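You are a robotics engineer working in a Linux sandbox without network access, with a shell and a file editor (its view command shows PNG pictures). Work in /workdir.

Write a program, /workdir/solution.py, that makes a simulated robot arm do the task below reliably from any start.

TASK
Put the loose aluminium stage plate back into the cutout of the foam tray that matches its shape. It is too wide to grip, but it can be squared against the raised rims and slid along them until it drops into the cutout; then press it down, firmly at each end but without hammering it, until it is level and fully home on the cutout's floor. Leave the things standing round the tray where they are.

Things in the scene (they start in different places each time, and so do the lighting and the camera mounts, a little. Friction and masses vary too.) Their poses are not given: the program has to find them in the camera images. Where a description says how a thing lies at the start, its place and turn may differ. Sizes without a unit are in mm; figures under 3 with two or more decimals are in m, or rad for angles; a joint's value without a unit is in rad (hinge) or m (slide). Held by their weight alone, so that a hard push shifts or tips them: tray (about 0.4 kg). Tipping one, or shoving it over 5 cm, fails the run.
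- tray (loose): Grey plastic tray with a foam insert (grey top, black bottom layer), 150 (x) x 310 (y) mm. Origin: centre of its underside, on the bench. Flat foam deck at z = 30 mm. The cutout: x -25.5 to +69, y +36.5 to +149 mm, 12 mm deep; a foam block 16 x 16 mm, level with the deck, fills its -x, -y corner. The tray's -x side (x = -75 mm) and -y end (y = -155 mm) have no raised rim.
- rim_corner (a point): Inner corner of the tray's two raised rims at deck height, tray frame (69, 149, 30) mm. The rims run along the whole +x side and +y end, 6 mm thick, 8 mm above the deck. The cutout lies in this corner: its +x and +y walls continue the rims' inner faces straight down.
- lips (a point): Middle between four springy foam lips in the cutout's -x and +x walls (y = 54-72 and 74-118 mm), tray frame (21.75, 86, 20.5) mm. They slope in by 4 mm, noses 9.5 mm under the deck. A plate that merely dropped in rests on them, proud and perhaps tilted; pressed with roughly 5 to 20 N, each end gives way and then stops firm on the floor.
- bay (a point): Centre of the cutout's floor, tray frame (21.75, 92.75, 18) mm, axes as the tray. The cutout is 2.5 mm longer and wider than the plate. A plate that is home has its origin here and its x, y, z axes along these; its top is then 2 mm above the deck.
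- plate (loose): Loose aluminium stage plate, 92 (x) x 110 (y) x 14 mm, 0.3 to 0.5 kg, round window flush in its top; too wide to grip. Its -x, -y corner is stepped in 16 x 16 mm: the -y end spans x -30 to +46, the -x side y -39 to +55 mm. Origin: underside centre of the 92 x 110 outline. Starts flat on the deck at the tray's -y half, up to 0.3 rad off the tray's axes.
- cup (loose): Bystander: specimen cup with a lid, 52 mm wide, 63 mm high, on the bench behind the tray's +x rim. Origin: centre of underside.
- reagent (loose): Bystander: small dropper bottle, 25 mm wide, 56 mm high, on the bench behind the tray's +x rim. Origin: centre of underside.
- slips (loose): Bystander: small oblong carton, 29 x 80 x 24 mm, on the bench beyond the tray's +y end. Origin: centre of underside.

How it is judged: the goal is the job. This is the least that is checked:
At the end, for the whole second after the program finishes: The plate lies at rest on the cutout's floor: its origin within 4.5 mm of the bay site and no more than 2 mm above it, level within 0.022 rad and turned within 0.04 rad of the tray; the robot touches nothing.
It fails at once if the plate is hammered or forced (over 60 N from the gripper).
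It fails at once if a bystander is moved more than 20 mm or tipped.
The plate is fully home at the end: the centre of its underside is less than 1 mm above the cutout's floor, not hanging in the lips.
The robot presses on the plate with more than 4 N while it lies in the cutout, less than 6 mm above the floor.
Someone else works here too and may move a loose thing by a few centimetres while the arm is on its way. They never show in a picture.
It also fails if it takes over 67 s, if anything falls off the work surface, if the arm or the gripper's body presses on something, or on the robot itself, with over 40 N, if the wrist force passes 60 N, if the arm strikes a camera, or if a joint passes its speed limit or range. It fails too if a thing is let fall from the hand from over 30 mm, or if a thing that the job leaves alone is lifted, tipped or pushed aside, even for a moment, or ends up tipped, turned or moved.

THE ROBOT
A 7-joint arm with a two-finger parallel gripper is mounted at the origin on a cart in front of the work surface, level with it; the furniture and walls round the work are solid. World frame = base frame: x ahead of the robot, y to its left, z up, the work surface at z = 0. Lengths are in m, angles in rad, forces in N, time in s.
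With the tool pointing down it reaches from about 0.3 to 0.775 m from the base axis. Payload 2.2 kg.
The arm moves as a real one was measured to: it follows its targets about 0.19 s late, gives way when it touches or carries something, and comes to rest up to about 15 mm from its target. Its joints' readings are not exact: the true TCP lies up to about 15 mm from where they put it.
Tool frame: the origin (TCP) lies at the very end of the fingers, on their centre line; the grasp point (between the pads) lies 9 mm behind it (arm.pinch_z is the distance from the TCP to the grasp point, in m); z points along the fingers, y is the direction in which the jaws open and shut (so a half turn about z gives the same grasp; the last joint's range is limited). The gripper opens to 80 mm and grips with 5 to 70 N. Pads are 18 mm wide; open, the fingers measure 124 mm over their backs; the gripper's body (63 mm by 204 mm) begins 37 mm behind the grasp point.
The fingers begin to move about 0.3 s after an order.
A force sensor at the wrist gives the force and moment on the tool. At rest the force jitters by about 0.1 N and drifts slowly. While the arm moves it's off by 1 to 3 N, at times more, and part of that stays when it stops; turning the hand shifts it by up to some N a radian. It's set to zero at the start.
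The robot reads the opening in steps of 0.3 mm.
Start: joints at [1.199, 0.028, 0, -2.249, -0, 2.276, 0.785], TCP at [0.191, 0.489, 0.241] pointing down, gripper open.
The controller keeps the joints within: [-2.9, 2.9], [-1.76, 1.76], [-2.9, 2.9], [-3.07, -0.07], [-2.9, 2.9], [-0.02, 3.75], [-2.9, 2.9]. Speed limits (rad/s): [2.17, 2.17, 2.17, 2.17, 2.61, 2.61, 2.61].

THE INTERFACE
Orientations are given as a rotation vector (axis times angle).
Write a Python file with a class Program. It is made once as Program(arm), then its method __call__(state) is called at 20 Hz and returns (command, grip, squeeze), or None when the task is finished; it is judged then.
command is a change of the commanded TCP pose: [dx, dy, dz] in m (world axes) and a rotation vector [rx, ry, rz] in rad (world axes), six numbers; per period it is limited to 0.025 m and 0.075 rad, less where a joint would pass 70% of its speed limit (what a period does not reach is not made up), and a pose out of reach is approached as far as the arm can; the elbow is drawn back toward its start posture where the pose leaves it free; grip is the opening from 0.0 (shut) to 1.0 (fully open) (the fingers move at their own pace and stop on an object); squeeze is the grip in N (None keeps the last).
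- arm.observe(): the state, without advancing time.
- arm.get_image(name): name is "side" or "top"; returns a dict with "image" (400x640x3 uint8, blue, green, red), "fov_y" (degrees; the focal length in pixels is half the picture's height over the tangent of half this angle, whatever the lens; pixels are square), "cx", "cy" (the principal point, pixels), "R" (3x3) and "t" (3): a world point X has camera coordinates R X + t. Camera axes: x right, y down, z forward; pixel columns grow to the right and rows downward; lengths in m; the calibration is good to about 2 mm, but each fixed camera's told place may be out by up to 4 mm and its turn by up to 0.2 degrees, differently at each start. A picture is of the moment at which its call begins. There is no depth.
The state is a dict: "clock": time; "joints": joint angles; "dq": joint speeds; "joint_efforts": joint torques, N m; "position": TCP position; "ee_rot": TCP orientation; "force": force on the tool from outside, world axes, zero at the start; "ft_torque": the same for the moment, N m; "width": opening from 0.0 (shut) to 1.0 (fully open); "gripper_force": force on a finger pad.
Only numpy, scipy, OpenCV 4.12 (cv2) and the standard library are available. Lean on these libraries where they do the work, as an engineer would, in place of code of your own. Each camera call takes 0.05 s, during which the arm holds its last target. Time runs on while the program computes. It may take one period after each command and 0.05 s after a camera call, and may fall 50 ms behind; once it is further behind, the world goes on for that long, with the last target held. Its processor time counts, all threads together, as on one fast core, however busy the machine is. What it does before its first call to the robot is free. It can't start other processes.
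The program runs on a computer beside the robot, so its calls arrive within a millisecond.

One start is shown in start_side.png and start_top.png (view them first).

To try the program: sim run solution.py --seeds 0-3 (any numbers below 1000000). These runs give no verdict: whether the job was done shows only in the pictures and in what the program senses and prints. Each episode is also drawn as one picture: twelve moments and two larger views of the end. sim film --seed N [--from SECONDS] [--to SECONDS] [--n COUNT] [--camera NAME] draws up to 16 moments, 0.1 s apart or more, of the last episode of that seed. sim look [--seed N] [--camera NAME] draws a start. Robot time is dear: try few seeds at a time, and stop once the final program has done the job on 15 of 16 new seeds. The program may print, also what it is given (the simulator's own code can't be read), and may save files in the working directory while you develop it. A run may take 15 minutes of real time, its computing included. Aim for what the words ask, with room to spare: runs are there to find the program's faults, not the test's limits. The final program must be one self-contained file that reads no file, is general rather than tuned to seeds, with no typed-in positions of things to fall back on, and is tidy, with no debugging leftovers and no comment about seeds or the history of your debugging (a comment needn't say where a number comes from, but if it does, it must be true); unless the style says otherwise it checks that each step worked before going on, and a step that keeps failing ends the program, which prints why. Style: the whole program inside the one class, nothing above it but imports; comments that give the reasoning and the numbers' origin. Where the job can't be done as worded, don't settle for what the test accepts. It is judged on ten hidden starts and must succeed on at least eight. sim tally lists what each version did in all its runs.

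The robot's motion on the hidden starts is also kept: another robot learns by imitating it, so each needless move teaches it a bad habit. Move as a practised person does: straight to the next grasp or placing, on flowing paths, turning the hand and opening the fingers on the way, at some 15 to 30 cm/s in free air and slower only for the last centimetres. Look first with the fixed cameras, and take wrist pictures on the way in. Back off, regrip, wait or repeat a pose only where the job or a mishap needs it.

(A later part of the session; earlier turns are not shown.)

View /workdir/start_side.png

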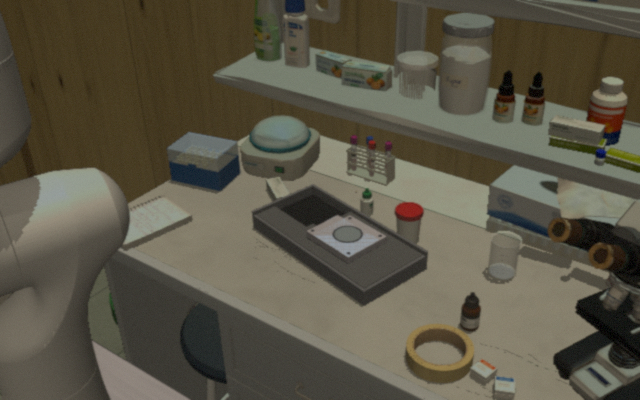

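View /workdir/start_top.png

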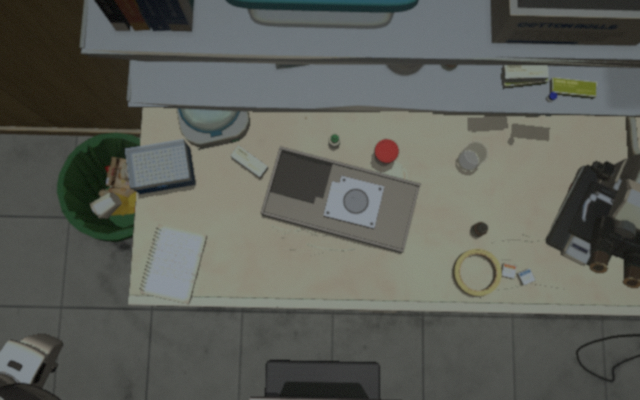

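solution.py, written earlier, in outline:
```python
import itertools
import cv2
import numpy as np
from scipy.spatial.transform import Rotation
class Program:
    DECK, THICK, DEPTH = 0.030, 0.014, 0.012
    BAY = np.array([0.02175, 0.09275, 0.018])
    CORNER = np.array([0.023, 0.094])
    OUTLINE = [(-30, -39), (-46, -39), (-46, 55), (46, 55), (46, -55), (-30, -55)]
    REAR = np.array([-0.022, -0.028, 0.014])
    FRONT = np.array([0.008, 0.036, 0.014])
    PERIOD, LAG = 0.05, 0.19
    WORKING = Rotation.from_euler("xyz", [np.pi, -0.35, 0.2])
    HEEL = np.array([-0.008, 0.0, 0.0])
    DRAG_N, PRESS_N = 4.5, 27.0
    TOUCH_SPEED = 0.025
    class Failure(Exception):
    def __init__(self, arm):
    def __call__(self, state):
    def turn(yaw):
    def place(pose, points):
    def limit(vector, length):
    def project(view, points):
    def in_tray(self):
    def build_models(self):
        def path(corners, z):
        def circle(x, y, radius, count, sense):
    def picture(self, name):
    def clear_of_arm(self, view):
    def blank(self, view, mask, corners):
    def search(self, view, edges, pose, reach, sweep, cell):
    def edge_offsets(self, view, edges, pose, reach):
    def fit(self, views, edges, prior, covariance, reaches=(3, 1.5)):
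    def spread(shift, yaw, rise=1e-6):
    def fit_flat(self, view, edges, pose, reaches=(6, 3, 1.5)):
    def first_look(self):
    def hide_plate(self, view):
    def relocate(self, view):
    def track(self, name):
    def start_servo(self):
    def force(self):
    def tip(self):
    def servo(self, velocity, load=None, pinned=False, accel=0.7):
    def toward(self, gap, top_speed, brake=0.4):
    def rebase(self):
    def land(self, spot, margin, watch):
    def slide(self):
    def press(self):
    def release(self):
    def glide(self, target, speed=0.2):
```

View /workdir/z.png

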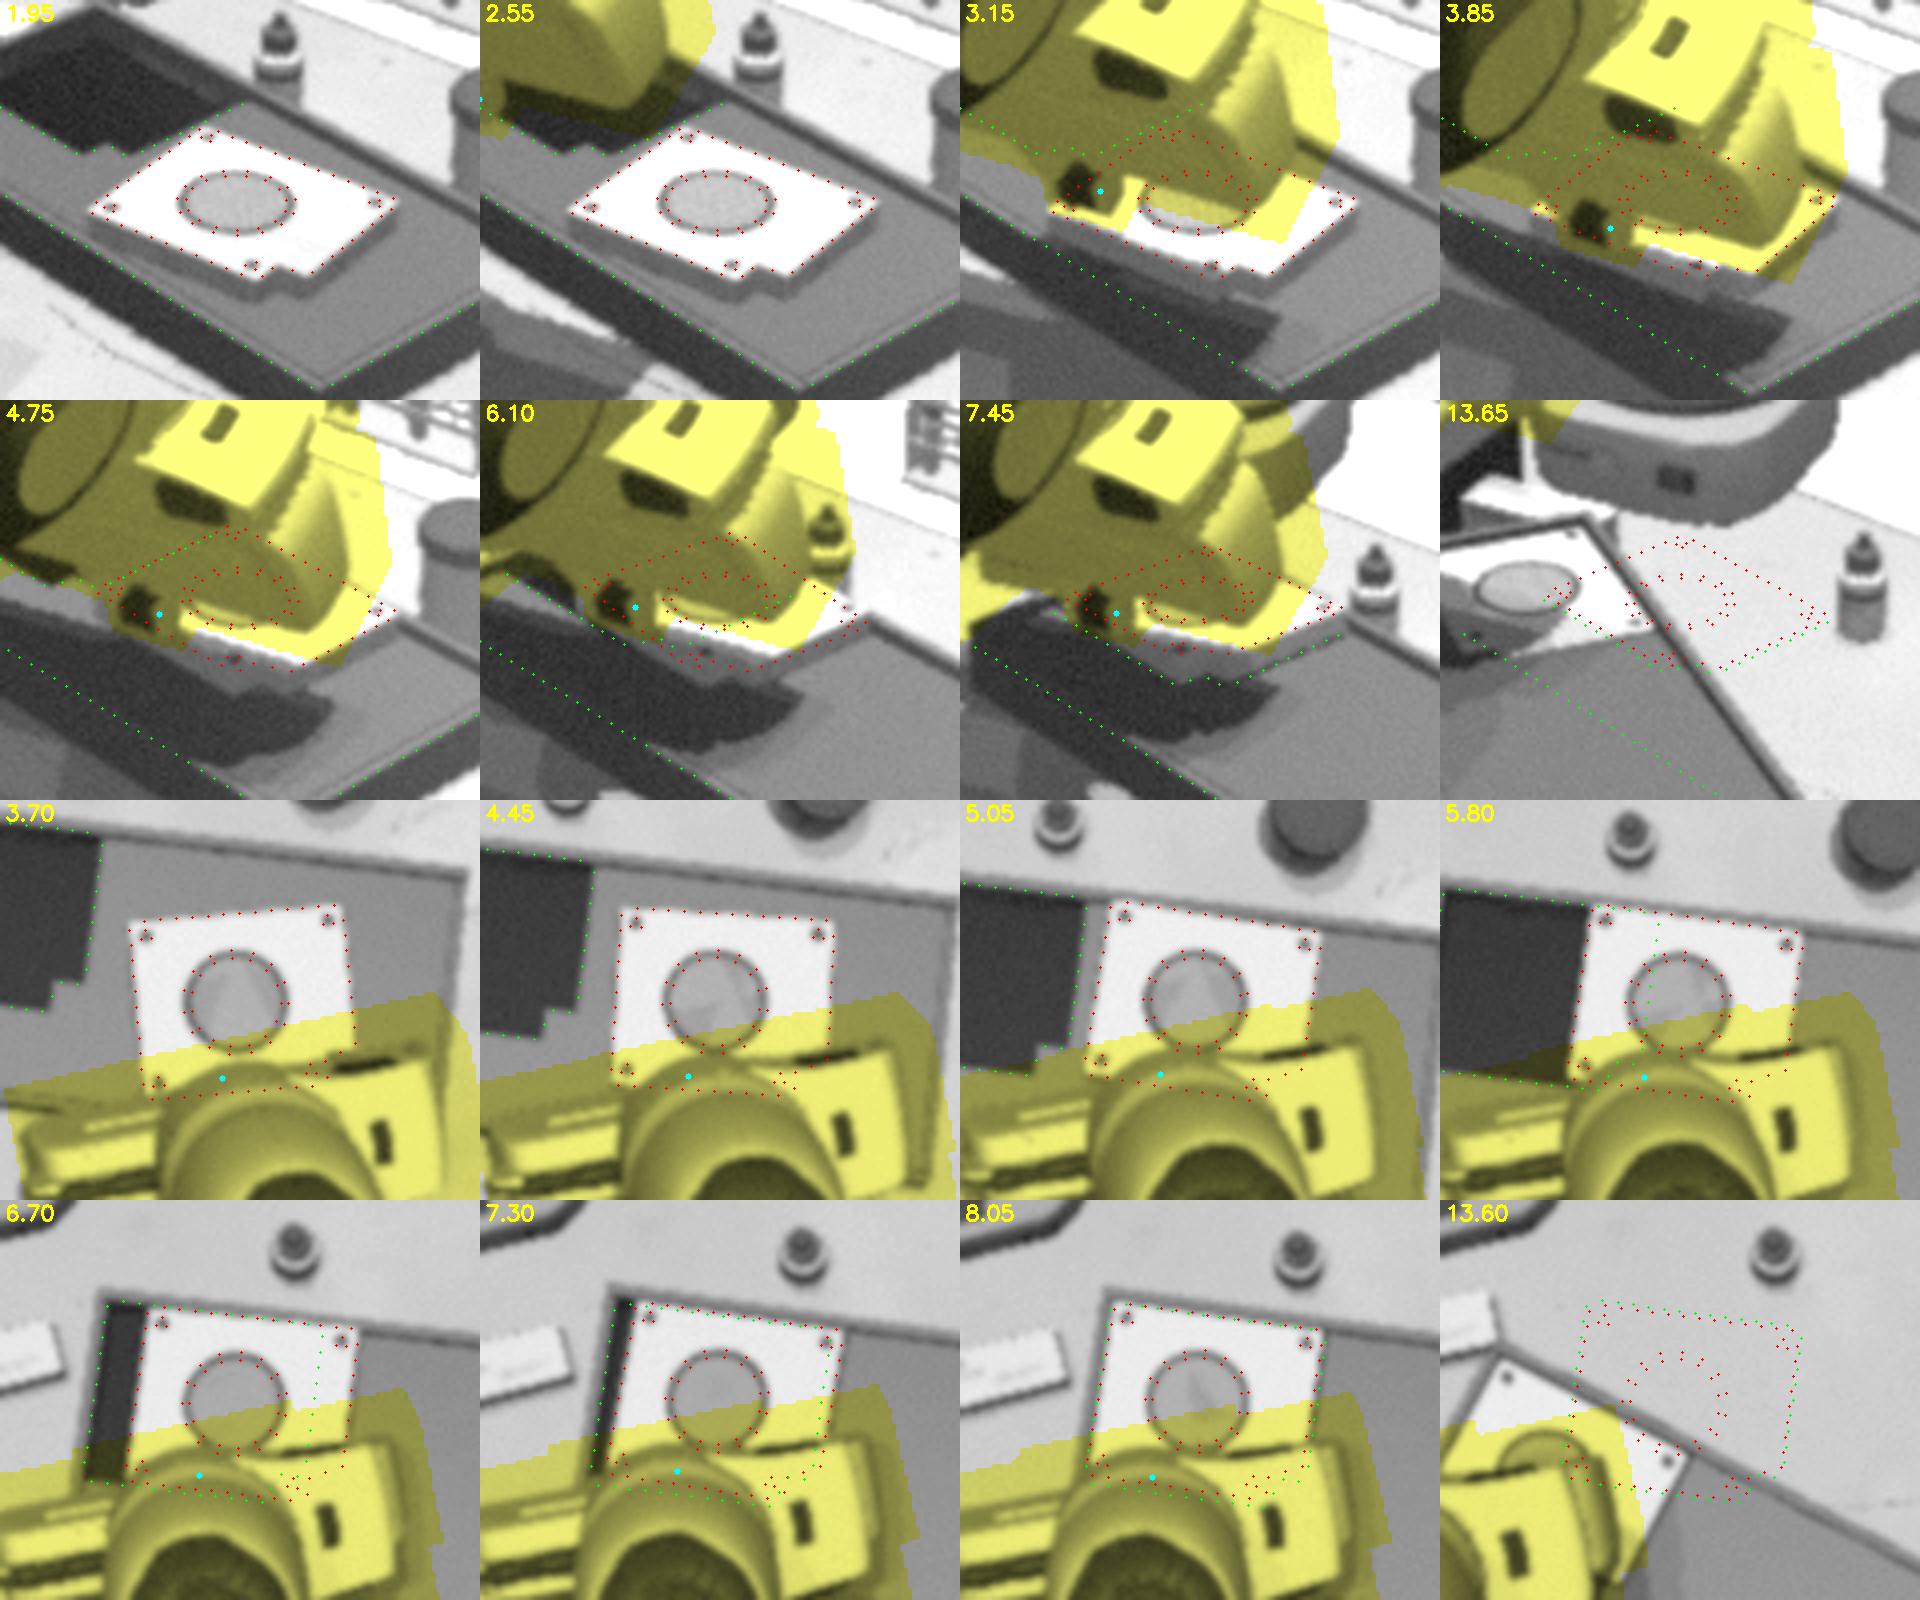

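```bash
cd /workdir; python3 -c "
import pickle,numpy as np
np.set_printoptions(precision=2,suppress=True,linewidth=200)
log,p=pickle.load(open('data/r7.pkl','rb'))
for a,l in zip(log,log[1:62]):
    s=l['st']; print('%.2f'%s['clock'],s['joints'],s['dq'],((l['sent']-a['sent'])*1e3).round(),((l['sent']-s['position'])*1e3).round())
"
```

```text
0.20 [ 1.2   0.03 -0.   -2.25  0.    2.28  0.79] [-0.  0.  0. -0. -0.  0. -0.] [ 2. -3. -1.] [ 3. -4. -2.]
0.25 [ 1.2   0.03 -0.   -2.25 -0.    2.28  0.79] [ 0. -0. -0.  0.  0. -0.  0.] [ 3. -4. -2.] [ 5. -9. -4.]
0.30 [ 1.2   0.03 -0.   -2.25  0.    2.28  0.79] [-0.   -0.   -0.01  0.   -0.    0.    0.  ] [ 4. -6. -3.] [  9. -14.  -7.]
0.35 [ 1.2   0.03 -0.   -2.25  0.    2.28  0.79] [-0.    0.   -0.04 -0.01  0.    0.    0.  ] [ 5. -8. -4.] [ 13. -22. -11.]
0.40 [ 1.2   0.03 -0.01 -2.25  0.    2.28  0.79] [-0.02 -0.   -0.06 -0.05  0.    0.    0.  ] [ 5. -9. -4.] [ 17. -29. -15.]
0.45 [ 1.2   0.03 -0.01 -2.25 -0.    2.28  0.79] [-0.05 -0.01 -0.08 -0.13  0.    0.11  0.  ] [  6. -10.  -5.] [ 21. -38. -18.]
0.50 [ 1.19  0.03 -0.01 -2.26  0.    2.29  0.79] [-0.09 -0.03 -0.11 -0.24 -0.    0.24 -0.  ] [  7. -11.  -5.] [ 24. -46. -20.]
0.55 [ 1.19  0.02 -0.02 -2.28 -0.    2.3   0.79] [-0.12 -0.06 -0.14 -0.35 -0.    0.35 -0.  ] [  7. -12.  -5.] [ 27. -53. -22.]
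0.60 [ 1.18  0.02 -0.03 -2.3  -0.    2.32  0.79] [-0.17 -0.09 -0.17 -0.45 -0.04  0.44  0.  ] [  7. -12.  -5.] [ 28. -59. -21.]
0.65 [ 1.17  0.01 -0.04 -2.32 -0.    2.35  0.79] [-0.2  -0.13 -0.19 -0.53 -0.08  0.51  0.03] [  7. -12.  -4.] [ 27. -63. -20.]
0.70 [ 1.16  0.01 -0.05 -2.35 -0.01  2.37  0.79] [-0.24 -0.16 -0.22 -0.6  -0.12  0.56  0.07] [  6. -12.  -3.] [ 26. -65. -17.]
0.75 [ 1.15 -0.   -0.06 -2.38 -0.02  2.4   0.79] [-0.27 -0.19 -0.22 -0.63 -0.15  0.58  0.11] [  6. -12.  -3.] [ 24. -66. -14.]
0.80 [ 1.13 -0.01 -0.07 -2.41 -0.02  2.43  0.8 ] [-0.3  -0.21 -0.22 -0.65 -0.18  0.58  0.15] [  7. -12.  -3.] [ 23. -66. -12.]
0.85 [ 1.12 -0.02 -0.08 -2.45 -0.03  2.46  0.81] [-0.31 -0.24 -0.21 -0.65 -0.21  0.57  0.21] [  7. -12.  -3.] [ 22. -65. -10.]
0.90 [ 1.1  -0.04 -0.09 -2.48 -0.04  2.49  0.82] [-0.33 -0.27 -0.2  -0.64 -0.24  0.56  0.25] [  7. -11.  -3.] [ 22. -63.  -9.]
0.95 [ 1.08 -0.05 -0.1  -2.51 -0.06  2.52  0.83] [-0.35 -0.28 -0.2  -0.63 -0.26  0.56  0.3 ] [  7. -11.  -3.] [ 22. -62.  -8.]
1.00 [ 1.07 -0.06 -0.11 -2.54 -0.07  2.54  0.85] [-0.37 -0.27 -0.19 -0.6  -0.28  0.56  0.33] [  7. -11.  -3.] [ 22. -60.  -8.]
1.05 [ 1.05 -0.08 -0.12 -2.57 -0.09  2.57  0.87] [-0.4  -0.26 -0.18 -0.57 -0.31  0.56  0.37] [  7. -12.  -4.] [ 23. -60.  -9.]
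1.10 [ 1.03 -0.09 -0.13 -2.6  -0.1   2.6   0.89] [-0.42 -0.23 -0.17 -0.54 -0.32  0.57  0.39] [  7. -12.  -4.] [ 23. -59. -10.]
1.15 [ 1.01 -0.1  -0.14 -2.63 -0.12  2.63  0.91] [-0.45 -0.2  -0.17 -0.52 -0.35  0.58  0.42] [  7. -12.  -4.] [ 23. -59. -11.]
1.20 [ 0.98 -0.11 -0.14 -2.65 -0.14  2.66  0.93] [-0.47 -0.16 -0.16 -0.48 -0.37  0.59  0.44] [  7. -12.  -3.] [ 24. -58. -11.]
1.25 [ 0.96 -0.11 -0.15 -2.67 -0.15  2.69  0.95] [-0.51 -0.12 -0.16 -0.46 -0.39  0.61  0.44] [  7. -12.  -3.] [ 24. -58. -12.]
1.30 [ 0.93 -0.12 -0.16 -2.7  -0.17  2.72  0.97] [-0.54 -0.08 -0.15 -0.43 -0.41  0.62  0.45] [  7. -12.  -3.] [ 24. -58. -12.]
1.35 [ 0.9  -0.12 -0.17 -2.72 -0.2   2.75  0.99] [-0.57 -0.04 -0.14 -0.4  -0.43  0.62  0.46] [  7. -12.  -3.] [ 25. -57. -12.]
1.40 [ 0.87 -0.12 -0.17 -2.74 -0.22  2.78  1.02] [-0.6  -0.   -0.14 -0.36 -0.45  0.62  0.46] [  7. -12.  -3.] [ 25. -57. -11.]
1.45 [ 0.84 -0.12 -0.18 -2.75 -0.24  2.81  1.04] [-0.62  0.   -0.13 -0.34 -0.47  0.6   0.45] [  8. -12.  -3.] [ 26. -56. -11.]
1.50 [ 0.81 -0.12 -0.19 -2.77 -0.26  2.84  1.06] [-0.64 -0.   -0.13 -0.31 -0.49  0.58  0.45] [  8. -12.  -3.] [ 27. -55. -12.]
1.55 [ 0.78 -0.12 -0.19 -2.78 -0.29  2.87  1.08] [-0.65  0.01 -0.14 -0.27 -0.5   0.56  0.44] [  8. -12.  -4.] [ 28. -54. -14.]
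1.60 [ 0.75 -0.12 -0.2  -2.8  -0.31  2.9   1.11] [-0.66  0.04 -0.14 -0.23 -0.5   0.56  0.41] [  8. -12.  -4.] [ 29. -54. -16.]
1.65 [ 0.71 -0.12 -0.21 -2.81 -0.34  2.93  1.13] [-0.66  0.09 -0.14 -0.18 -0.5   0.56  0.39] [  8. -12.  -4.] [ 30. -53. -18.]
1.70 [ 0.68 -0.11 -0.21 -2.82 -0.36  2.96  1.14] [-0.66  0.15 -0.15 -0.13 -0.5   0.56  0.37] [  8. -12.  -4.] [ 31. -53. -20.]
1.75 [ 0.65 -0.1  -0.22 -2.82 -0.39  2.98  1.16] [-0.65  0.21 -0.16 -0.08 -0.48  0.56  0.34] [  8. -12.  -4.] [ 32. -52. -21.]
1.80 [ 0.62 -0.09 -0.23 -2.82 -0.41  3.01  1.18] [-0.62  0.27 -0.19 -0.03 -0.44  0.56  0.27] [  8. -12.  -4.] [ 32. -52. -23.]
1.85 [ 0.59 -0.08 -0.24 -2.82 -0.43  3.04  1.19] [-0.58  0.32 -0.21  0.   -0.32  0.57  0.16] [  8. -12.  -3.] [ 33. -52. -23.]
1.90 [ 0.56 -0.06 -0.25 -2.82 -0.44  3.07  1.19] [-0.53  0.36 -0.21 -0.   -0.09  0.57  0.  ] [  8. -12.  -3.] [ 34. -52. -23.]
2.00 [ 0.5  -0.02 -0.26 -2.82 -0.43  3.12  1.18] [-0.66  0.39  0.1   0.02  0.51  0.51 -0.53] [ 13. -19.  -5.] [ 36. -48. -20.]
2.05 [ 0.47 -0.   -0.25 -2.82 -0.4   3.15  1.14] [-0.77  0.38  0.33  0.06  0.69  0.4  -0.77] [ 10. -15.  -4.] [ 40. -52. -20.]
2.10 [ 0.43  0.01 -0.23 -2.82 -0.37  3.16  1.11] [-0.74  0.32  0.42  0.09  0.6   0.27 -0.66] [  9. -13.  -3.] [ 44. -55. -20.]
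2.20 [ 0.34  0.04 -0.16 -2.81 -0.3   3.18  1.04] [-1.09  0.26  0.92  0.14  0.58  0.13 -0.64] [ 11. -21.  -5.] [ 47. -62. -20.]
2.25 [ 0.28  0.05 -0.12 -2.8  -0.28  3.19  1.01] [-1.11  0.23  0.92  0.15  0.42  0.1  -0.52] [ 11. -20.  -6.] [ 54. -77. -23.]
2.30 [ 0.23  0.07 -0.08 -2.79 -0.26  3.19  0.99] [-0.97  0.21  0.76  0.14  0.25  0.06 -0.4 ] [  7. -10.  -4.] [ 57. -82. -26.]
2.40 [ 0.13  0.09  0.01 -2.78 -0.25  3.2   0.95] [-1.17  0.21  0.88  0.16  0.09  0.03 -0.41] [ 12. -19.  -7.] [ 63. -92. -29.]
2.45 [ 0.07  0.1   0.05 -2.77 -0.24  3.2   0.93] [-1.17  0.24  0.79  0.19  0.02  0.04 -0.4 ] [ 5. -8. -4.] [ 64. -94. -32.]
2.50 [ 0.01  0.11  0.08 -2.76 -0.24  3.2   0.91] [-1.01  0.25  0.62  0.19  0.    0.05 -0.38] [ 4. -7. -4.] [ 64. -93. -34.]
2.60 [-0.09  0.14  0.14 -2.74 -0.24  3.21  0.87] [-0.92  0.33  0.47  0.26  0.    0.06 -0.43] [  7. -12.  -8.] [ 63. -88. -38.]
2.65 [-0.13  0.15  0.16 -2.72 -0.24  3.21  0.85] [-0.76  0.35  0.33  0.27  0.    0.07 -0.39] [ 3. -4. -5.] [ 61. -84. -40.]
2.70 [-0.16  0.17  0.18 -2.71 -0.24  3.21  0.83] [-0.58  0.35  0.21  0.25 -0.    0.09 -0.35] [ 2. -3. -5.] [ 58. -79. -42.]
2.80 [-0.21  0.21  0.19 -2.68 -0.24  3.22  0.79] [-0.36  0.41  0.05  0.27 -0.    0.13 -0.31] [ 1. -1. -8.] [ 52. -66. -43.]
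2.85 [-0.23  0.23  0.19 -2.67 -0.24  3.23  0.78] [-0.25  0.42  0.    0.25 -0.    0.14 -0.25] [ 1. -1. -3.] [ 49. -62. -41.]
2.90 [-0.24  0.25  0.19 -2.66 -0.24  3.24  0.77] [-0.17  0.39  0.    0.21  0.    0.16 -0.18] [ 1. -1. -2.] [ 47. -59. -39.]
3.00 [-0.25  0.29  0.19 -2.64 -0.24  3.26  0.76] [-0.05  0.36  0.    0.15  0.    0.21 -0.1 ] [ 2. -2. -4.] [ 45. -58. -34.]
3.05 [-0.25  0.31  0.19 -2.64 -0.24  3.27  0.75] [-0.03  0.32  0.    0.13 -0.    0.18 -0.07] [ 1. -1. -2.] [ 45. -59. -32.]
3.10 [-0.25  0.32  0.19 -2.63 -0.24  3.28  0.75] [-0.01  0.27  0.    0.11 -0.    0.16 -0.05] [ 1. -1. -2.] [ 45. -60. -31.]
3.20 [-0.25  0.35  0.19 -2.62 -0.24  3.29  0.74] [-0.    0.22 -0.03  0.1  -0.    0.14 -0.06] [ 2. -2. -4.] [ 45. -62. -29.]
3.25 [-0.25  0.36  0.19 -2.61 -0.24  3.3   0.74] [-0.    0.19 -0.04  0.1   0.    0.11 -0.06] [ 1. -1. -2.] [ 45. -62. -29.]
3.30 [-0.25  0.37  0.18 -2.61 -0.24  3.3   0.74] [-0.    0.16 -0.05  0.09 -0.    0.1  -0.05] [ 1. -1. -2.] [ 45. -62. -29.]
3.40 [-0.25  0.38  0.18 -2.6  -0.24  3.31  0.73] [ 0.03  0.16 -0.1   0.09  0.    0.1  -0.06] [ 2. -2. -4.] [ 45. -61. -29.]
3.45 [-0.25  0.39  0.17 -2.6  -0.24  3.32  0.73] [ 0.04  0.16 -0.1   0.09  0.    0.09 -0.05] [ 1. -1. -2.] [ 45. -61. -29.]
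3.50 [-0.24  0.4   0.17 -2.59 -0.24  3.32  0.73] [ 0.04  0.15 -0.09  0.08 -0.    0.07 -0.05] [ 1. -1. -2.] [ 45. -60. -29.]
3.60 [-0.24  0.41  0.16 -2.58 -0.24  3.33  0.72] [ 0.05  0.11 -0.08  0.07  0.    0.21 -0.04] [ 2. -2. -3.] [ 44. -60. -28.]
3.65 [-0.24  0.42  0.15 -2.58 -0.24  3.34  0.72] [ 0.04  0.06 -0.06  0.07  0.01  0.07 -0.03] [-3.  3.  3.] [ 39. -57. -25.]
```

```bash
cd /workdir; python3 -c "
import pickle,numpy as np,cv2
from solution import Program
from scipy.spatial.transform import Rotation
np.set_printoptions(precision=1,suppress=True,linewidth=200)
log,pics=pickle.load(open('data/r7.pkl','rb'))
for l in log:
    s=l['st']
    if l['phase']=='press': print('%.2f'%s['clock'],l['trim']*1e3,(l['sent']-l['goal'])*1e3,s['force']-l['zero'])
p=Program(None);T=[]
for v in [v for v in pics if v['name']=='side'][1:13]:
    R=Rotation.from_rotvec(v['st']['ee_rot'])
    u=p.project(v,v['st']['position']+R.apply([-.009,0,-.009])); o=u.round().astype(int)-20
    g=v['grey'][o[1]:o[1]+41,o[0]:o[0]+41]
    T.append(cv2.resize(cv2.convertScaleAbs(g,alpha=2.5),None,fx=7,fy=7,interpolation=cv2.INTER_NEAREST)); cv2.circle(T[-1],(143,143),3,255,-1)
cv2.imwrite('z.png',np.vstack([np.hstack(T[:6]),np.hstack(T[6:])]))
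"
```

View /workdir/z.png

```text
8.30 [ 36.7 -46.5 -24.4  15.3  -1.1 -41.8] [ 36.2 -47.9 -25.2] [-0.7 -2.4  3.5]
8.35 [ 36.6 -47.1 -26.6  16.   -1.5 -41.4] [ 36.6 -48.6 -28.3] [-0.1 -2.6  3.2]
8.40 [ 36.5 -47.6 -28.9  16.6  -1.8 -41. ] [ 36.3 -48.9 -30.8] [-0.4 -2.1  4. ]
8.45 [ 36.3 -48.  -31.   17.1  -2.1 -40.7] [ 35.8 -49.2 -32.6] [-0.9 -1.9  5.9]
8.50 [ 35.8 -48.6 -32.9  17.7  -2.4 -40.5] [ 34.5 -50.  -33.7] [-2.2 -2.4  8.3]
8.55 [ 35.3 -49.2 -34.8  18.3  -2.7 -40.2] [ 34.1 -50.6 -36. ] [-2.  -2.4  9.1]
8.60 [ 34.7 -49.8 -36.9  18.9  -3.  -40. ] [ 33.3 -51.3 -38.3] [-2.4 -2.6  9.9]
8.65 [ 33.9 -50.4 -38.9  19.4  -3.2 -39.7] [ 31.8 -52.  -40.3] [-3.5 -2.6 11.3]
8.70 [ 33.  -51.  -41.   19.9  -3.3 -39.5] [ 30.6 -52.4 -42.4] [-3.9 -2.3 12.4]
8.75 [ 31.9 -51.5 -43.   20.3  -3.  -39.3] [ 29.2 -52.8 -44.2] [-4.5 -2.1 13.9]
8.80 [ 30.7 -51.9 -45.   20.6  -2.  -39.1] [ 27.7 -53.1 -46.1] [-4.9 -1.9 15.3]
8.85 [ 29.5 -52.3 -46.9  20.6  -0.4 -38.9] [ 26.6 -53.2 -48.1] [-4.9 -1.4 16.6]
8.90 [ 28.5 -52.6 -49.1  20.4   1.9 -38.8] [ 25.9 -53.4 -50.8] [-4.3 -1.3 16.9]
8.95 [ 27.5 -53.  -51.3  20.1   4.8 -38.7] [ 25.  -53.8 -53. ] [-4.1 -1.5 18.2]
9.00 [ 26.5 -53.3 -53.5  19.5   8.4 -38.7] [ 24.  -54.  -55.2] [-4.2 -1.2 19.4]
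9.05 [ 25.5 -53.6 -55.6  18.8  12.4 -38.6] [ 22.9 -54.3 -57.1] [-4.3 -1.3 21. ]
9.10 [ 24.4 -53.9 -57.8  17.9  16.6 -38.6] [ 21.8 -54.8 -59.6] [-4.4 -1.4 21.8]
9.15 [ 23.3 -54.3 -60.   17.   20.8 -38.5] [ 20.7 -55.1 -61.7] [-4.5 -1.5 23.1]
9.20 [ 22.3 -54.5 -61.9  15.9  25.  -38.3] [ 19.6 -55.2 -63.6] [-4.5 -1.2 24.1]
9.25 [ 21.2 -54.8 -62.3  14.7  29.1 -38.1] [ 18.4 -55.6 -63.3] [-4.6 -1.2 25.3]
9.30 [ 20.  -55.1 -62.4  13.5  33.2 -37.8] [ 17.2 -55.9 -62.7] [-4.7 -1.3 26.5]
9.35 [ 18.9 -55.4 -62.4  12.1  37.3 -37.4] [ 16.2 -56.2 -62.3] [-4.6 -1.3 27.1]
9.40 [ 17.8 -55.8 -62.3  10.7  41.3 -37.1] [ 15.1 -56.5 -62. ] [-4.5 -1.3 27.4]
11.30 [ 40.  -54.3 -24.9  17.9  -9.4 -14.4] [ 38.  -54.5 -25.7] [-3.3 -0.3  6. ]
11.35 [ 39.4 -54.4 -27.2  18.5 -12.3 -14. ] [ 37.9 -54.5 -29.1] [-2.5 -0.3  5.3]
11.40 [ 39.  -54.4 -29.9  18.8 -14.7 -13.6] [ 38.  -54.4 -32.9] [-1.7 -0.   4.3]
11.45 [ 38.3 -54.8 -32.5  18.8 -16.5 -13.3] [ 36.7 -55.9 -35.4] [-2.7 -1.9  6.2]
11.50 [ 37.7 -55.3 -35.2  18.6 -17.5 -13. ] [ 36.1 -56.5 -37.9] [-2.7 -2.1  7.7]
11.55 [ 36.8 -55.9 -37.6  18.1 -17.6 -12.8] [ 34.7 -57.2 -40. ] [-3.5 -2.3  9.5]
11.60 [ 35.9 -56.5 -39.8  17.3 -16.7 -12.6] [ 33.5 -58.  -41.5] [-3.9 -2.5 12. ]
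11.65 [ 34.9 -56.9 -41.9  16.2 -14.8 -12.5] [ 32.2 -58.1 -43.6] [-4.4 -1.9 13.3]
11.70 [ 34.3 -57.3 -44.6  14.9 -12.2 -12.5] [ 32.8 -58.3 -47.6] [-2.4 -1.7 11.9]
11.75 [ 34.1 -57.8 -47.3  13.4  -9.  -12.4] [ 33.8 -58.9 -50.3] [-0.5 -1.8  9.3]
11.80 [ 32.9 -58.4 -48.8  11.9  -5.6 -12.3] [ 29.9 -59.9 -48.6] [-6.6 -2.6 20.1]
11.85 [ 31.8 -58.8 -51.1  10.3  -1.8 -12.3] [ 28.8 -59.9 -53.1] [-4.9 -1.8 17.6]
11.90 [ 30.6 -59.1 -53.7   8.7   1.9 -12.2] [ 27.7 -59.8 -56.4] [-4.9 -1.1 17.7]
11.95 [ 29.7 -59.3 -56.4   7.1   5.6 -12.2] [ 27.6 -59.9 -59.4] [-3.6 -0.9 18. ]
12.00 [ 28.9 -59.6 -59.1   5.5   9.3 -12.2] [ 26.7 -60.2 -62.1] [-3.6 -1.  19.6]
12.05 [ 28.  -59.9 -61.8   4.   13.  -12.2] [ 25.7 -60.7 -64.8] [-3.8 -1.3 21.1]
12.10 [ 27.  -60.2 -64.    2.4  16.6 -12.2] [ 24.5 -61.  -66.6] [-4.1 -1.4 22.6]
12.15 [ 25.9 -60.6 -64.7   0.8  20.3 -12.1] [ 23.3 -61.5 -66.5] [-4.3 -1.5 24. ]
12.20 [ 24.8 -60.9 -65.1  -0.7  23.9 -12.1] [ 22.1 -61.8 -66.1] [-4.6 -1.4 25.3]
12.25 [ 23.7 -61.3 -65.4  -2.3  27.5 -12.1] [ 20.9 -62.2 -65.9] [-4.7 -1.5 26.1]
12.30 [ 22.7 -61.6 -65.6  -3.8  31.  -12.1] [ 20.2 -62.4 -66.2] [-4.2 -1.3 26.1]
12.35 [ 21.8 -61.9 -65.9  -5.3  34.6 -12.1] [ 19.5 -62.7 -66.5] [-3.8 -1.4 25.9]
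```

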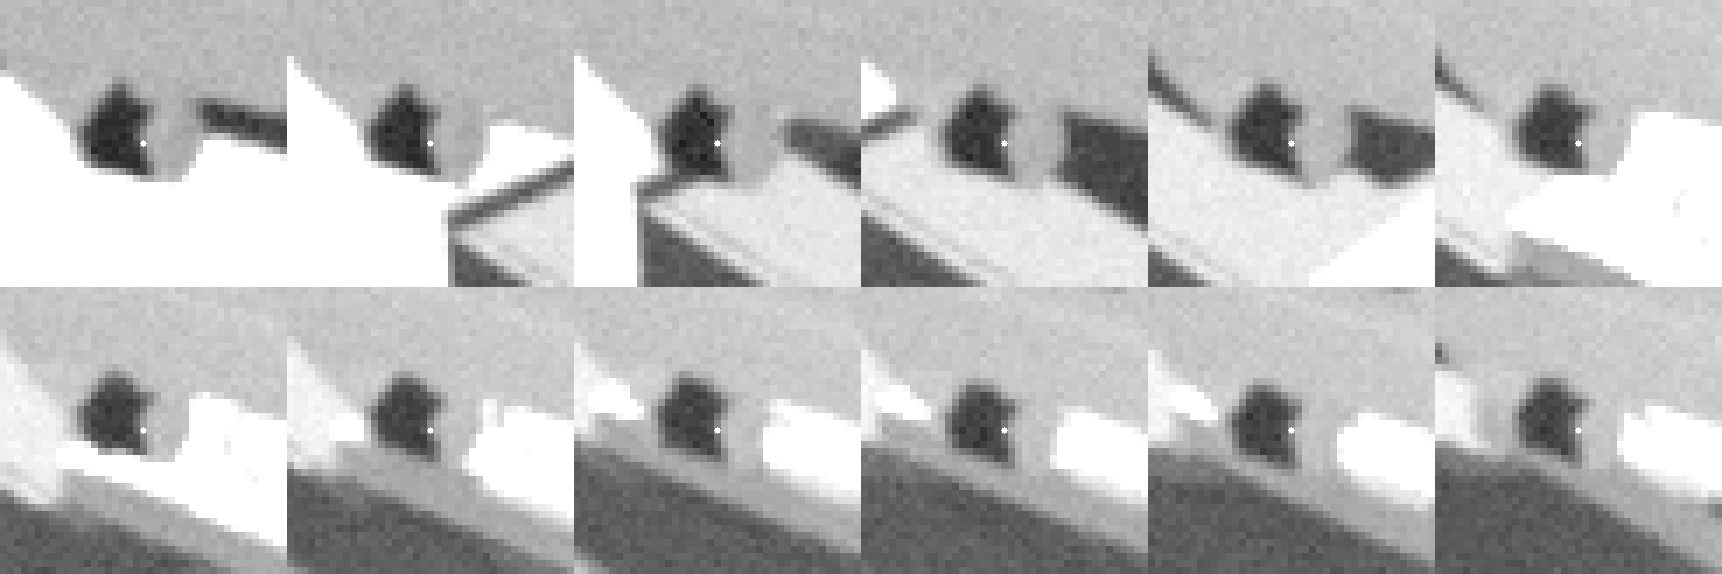

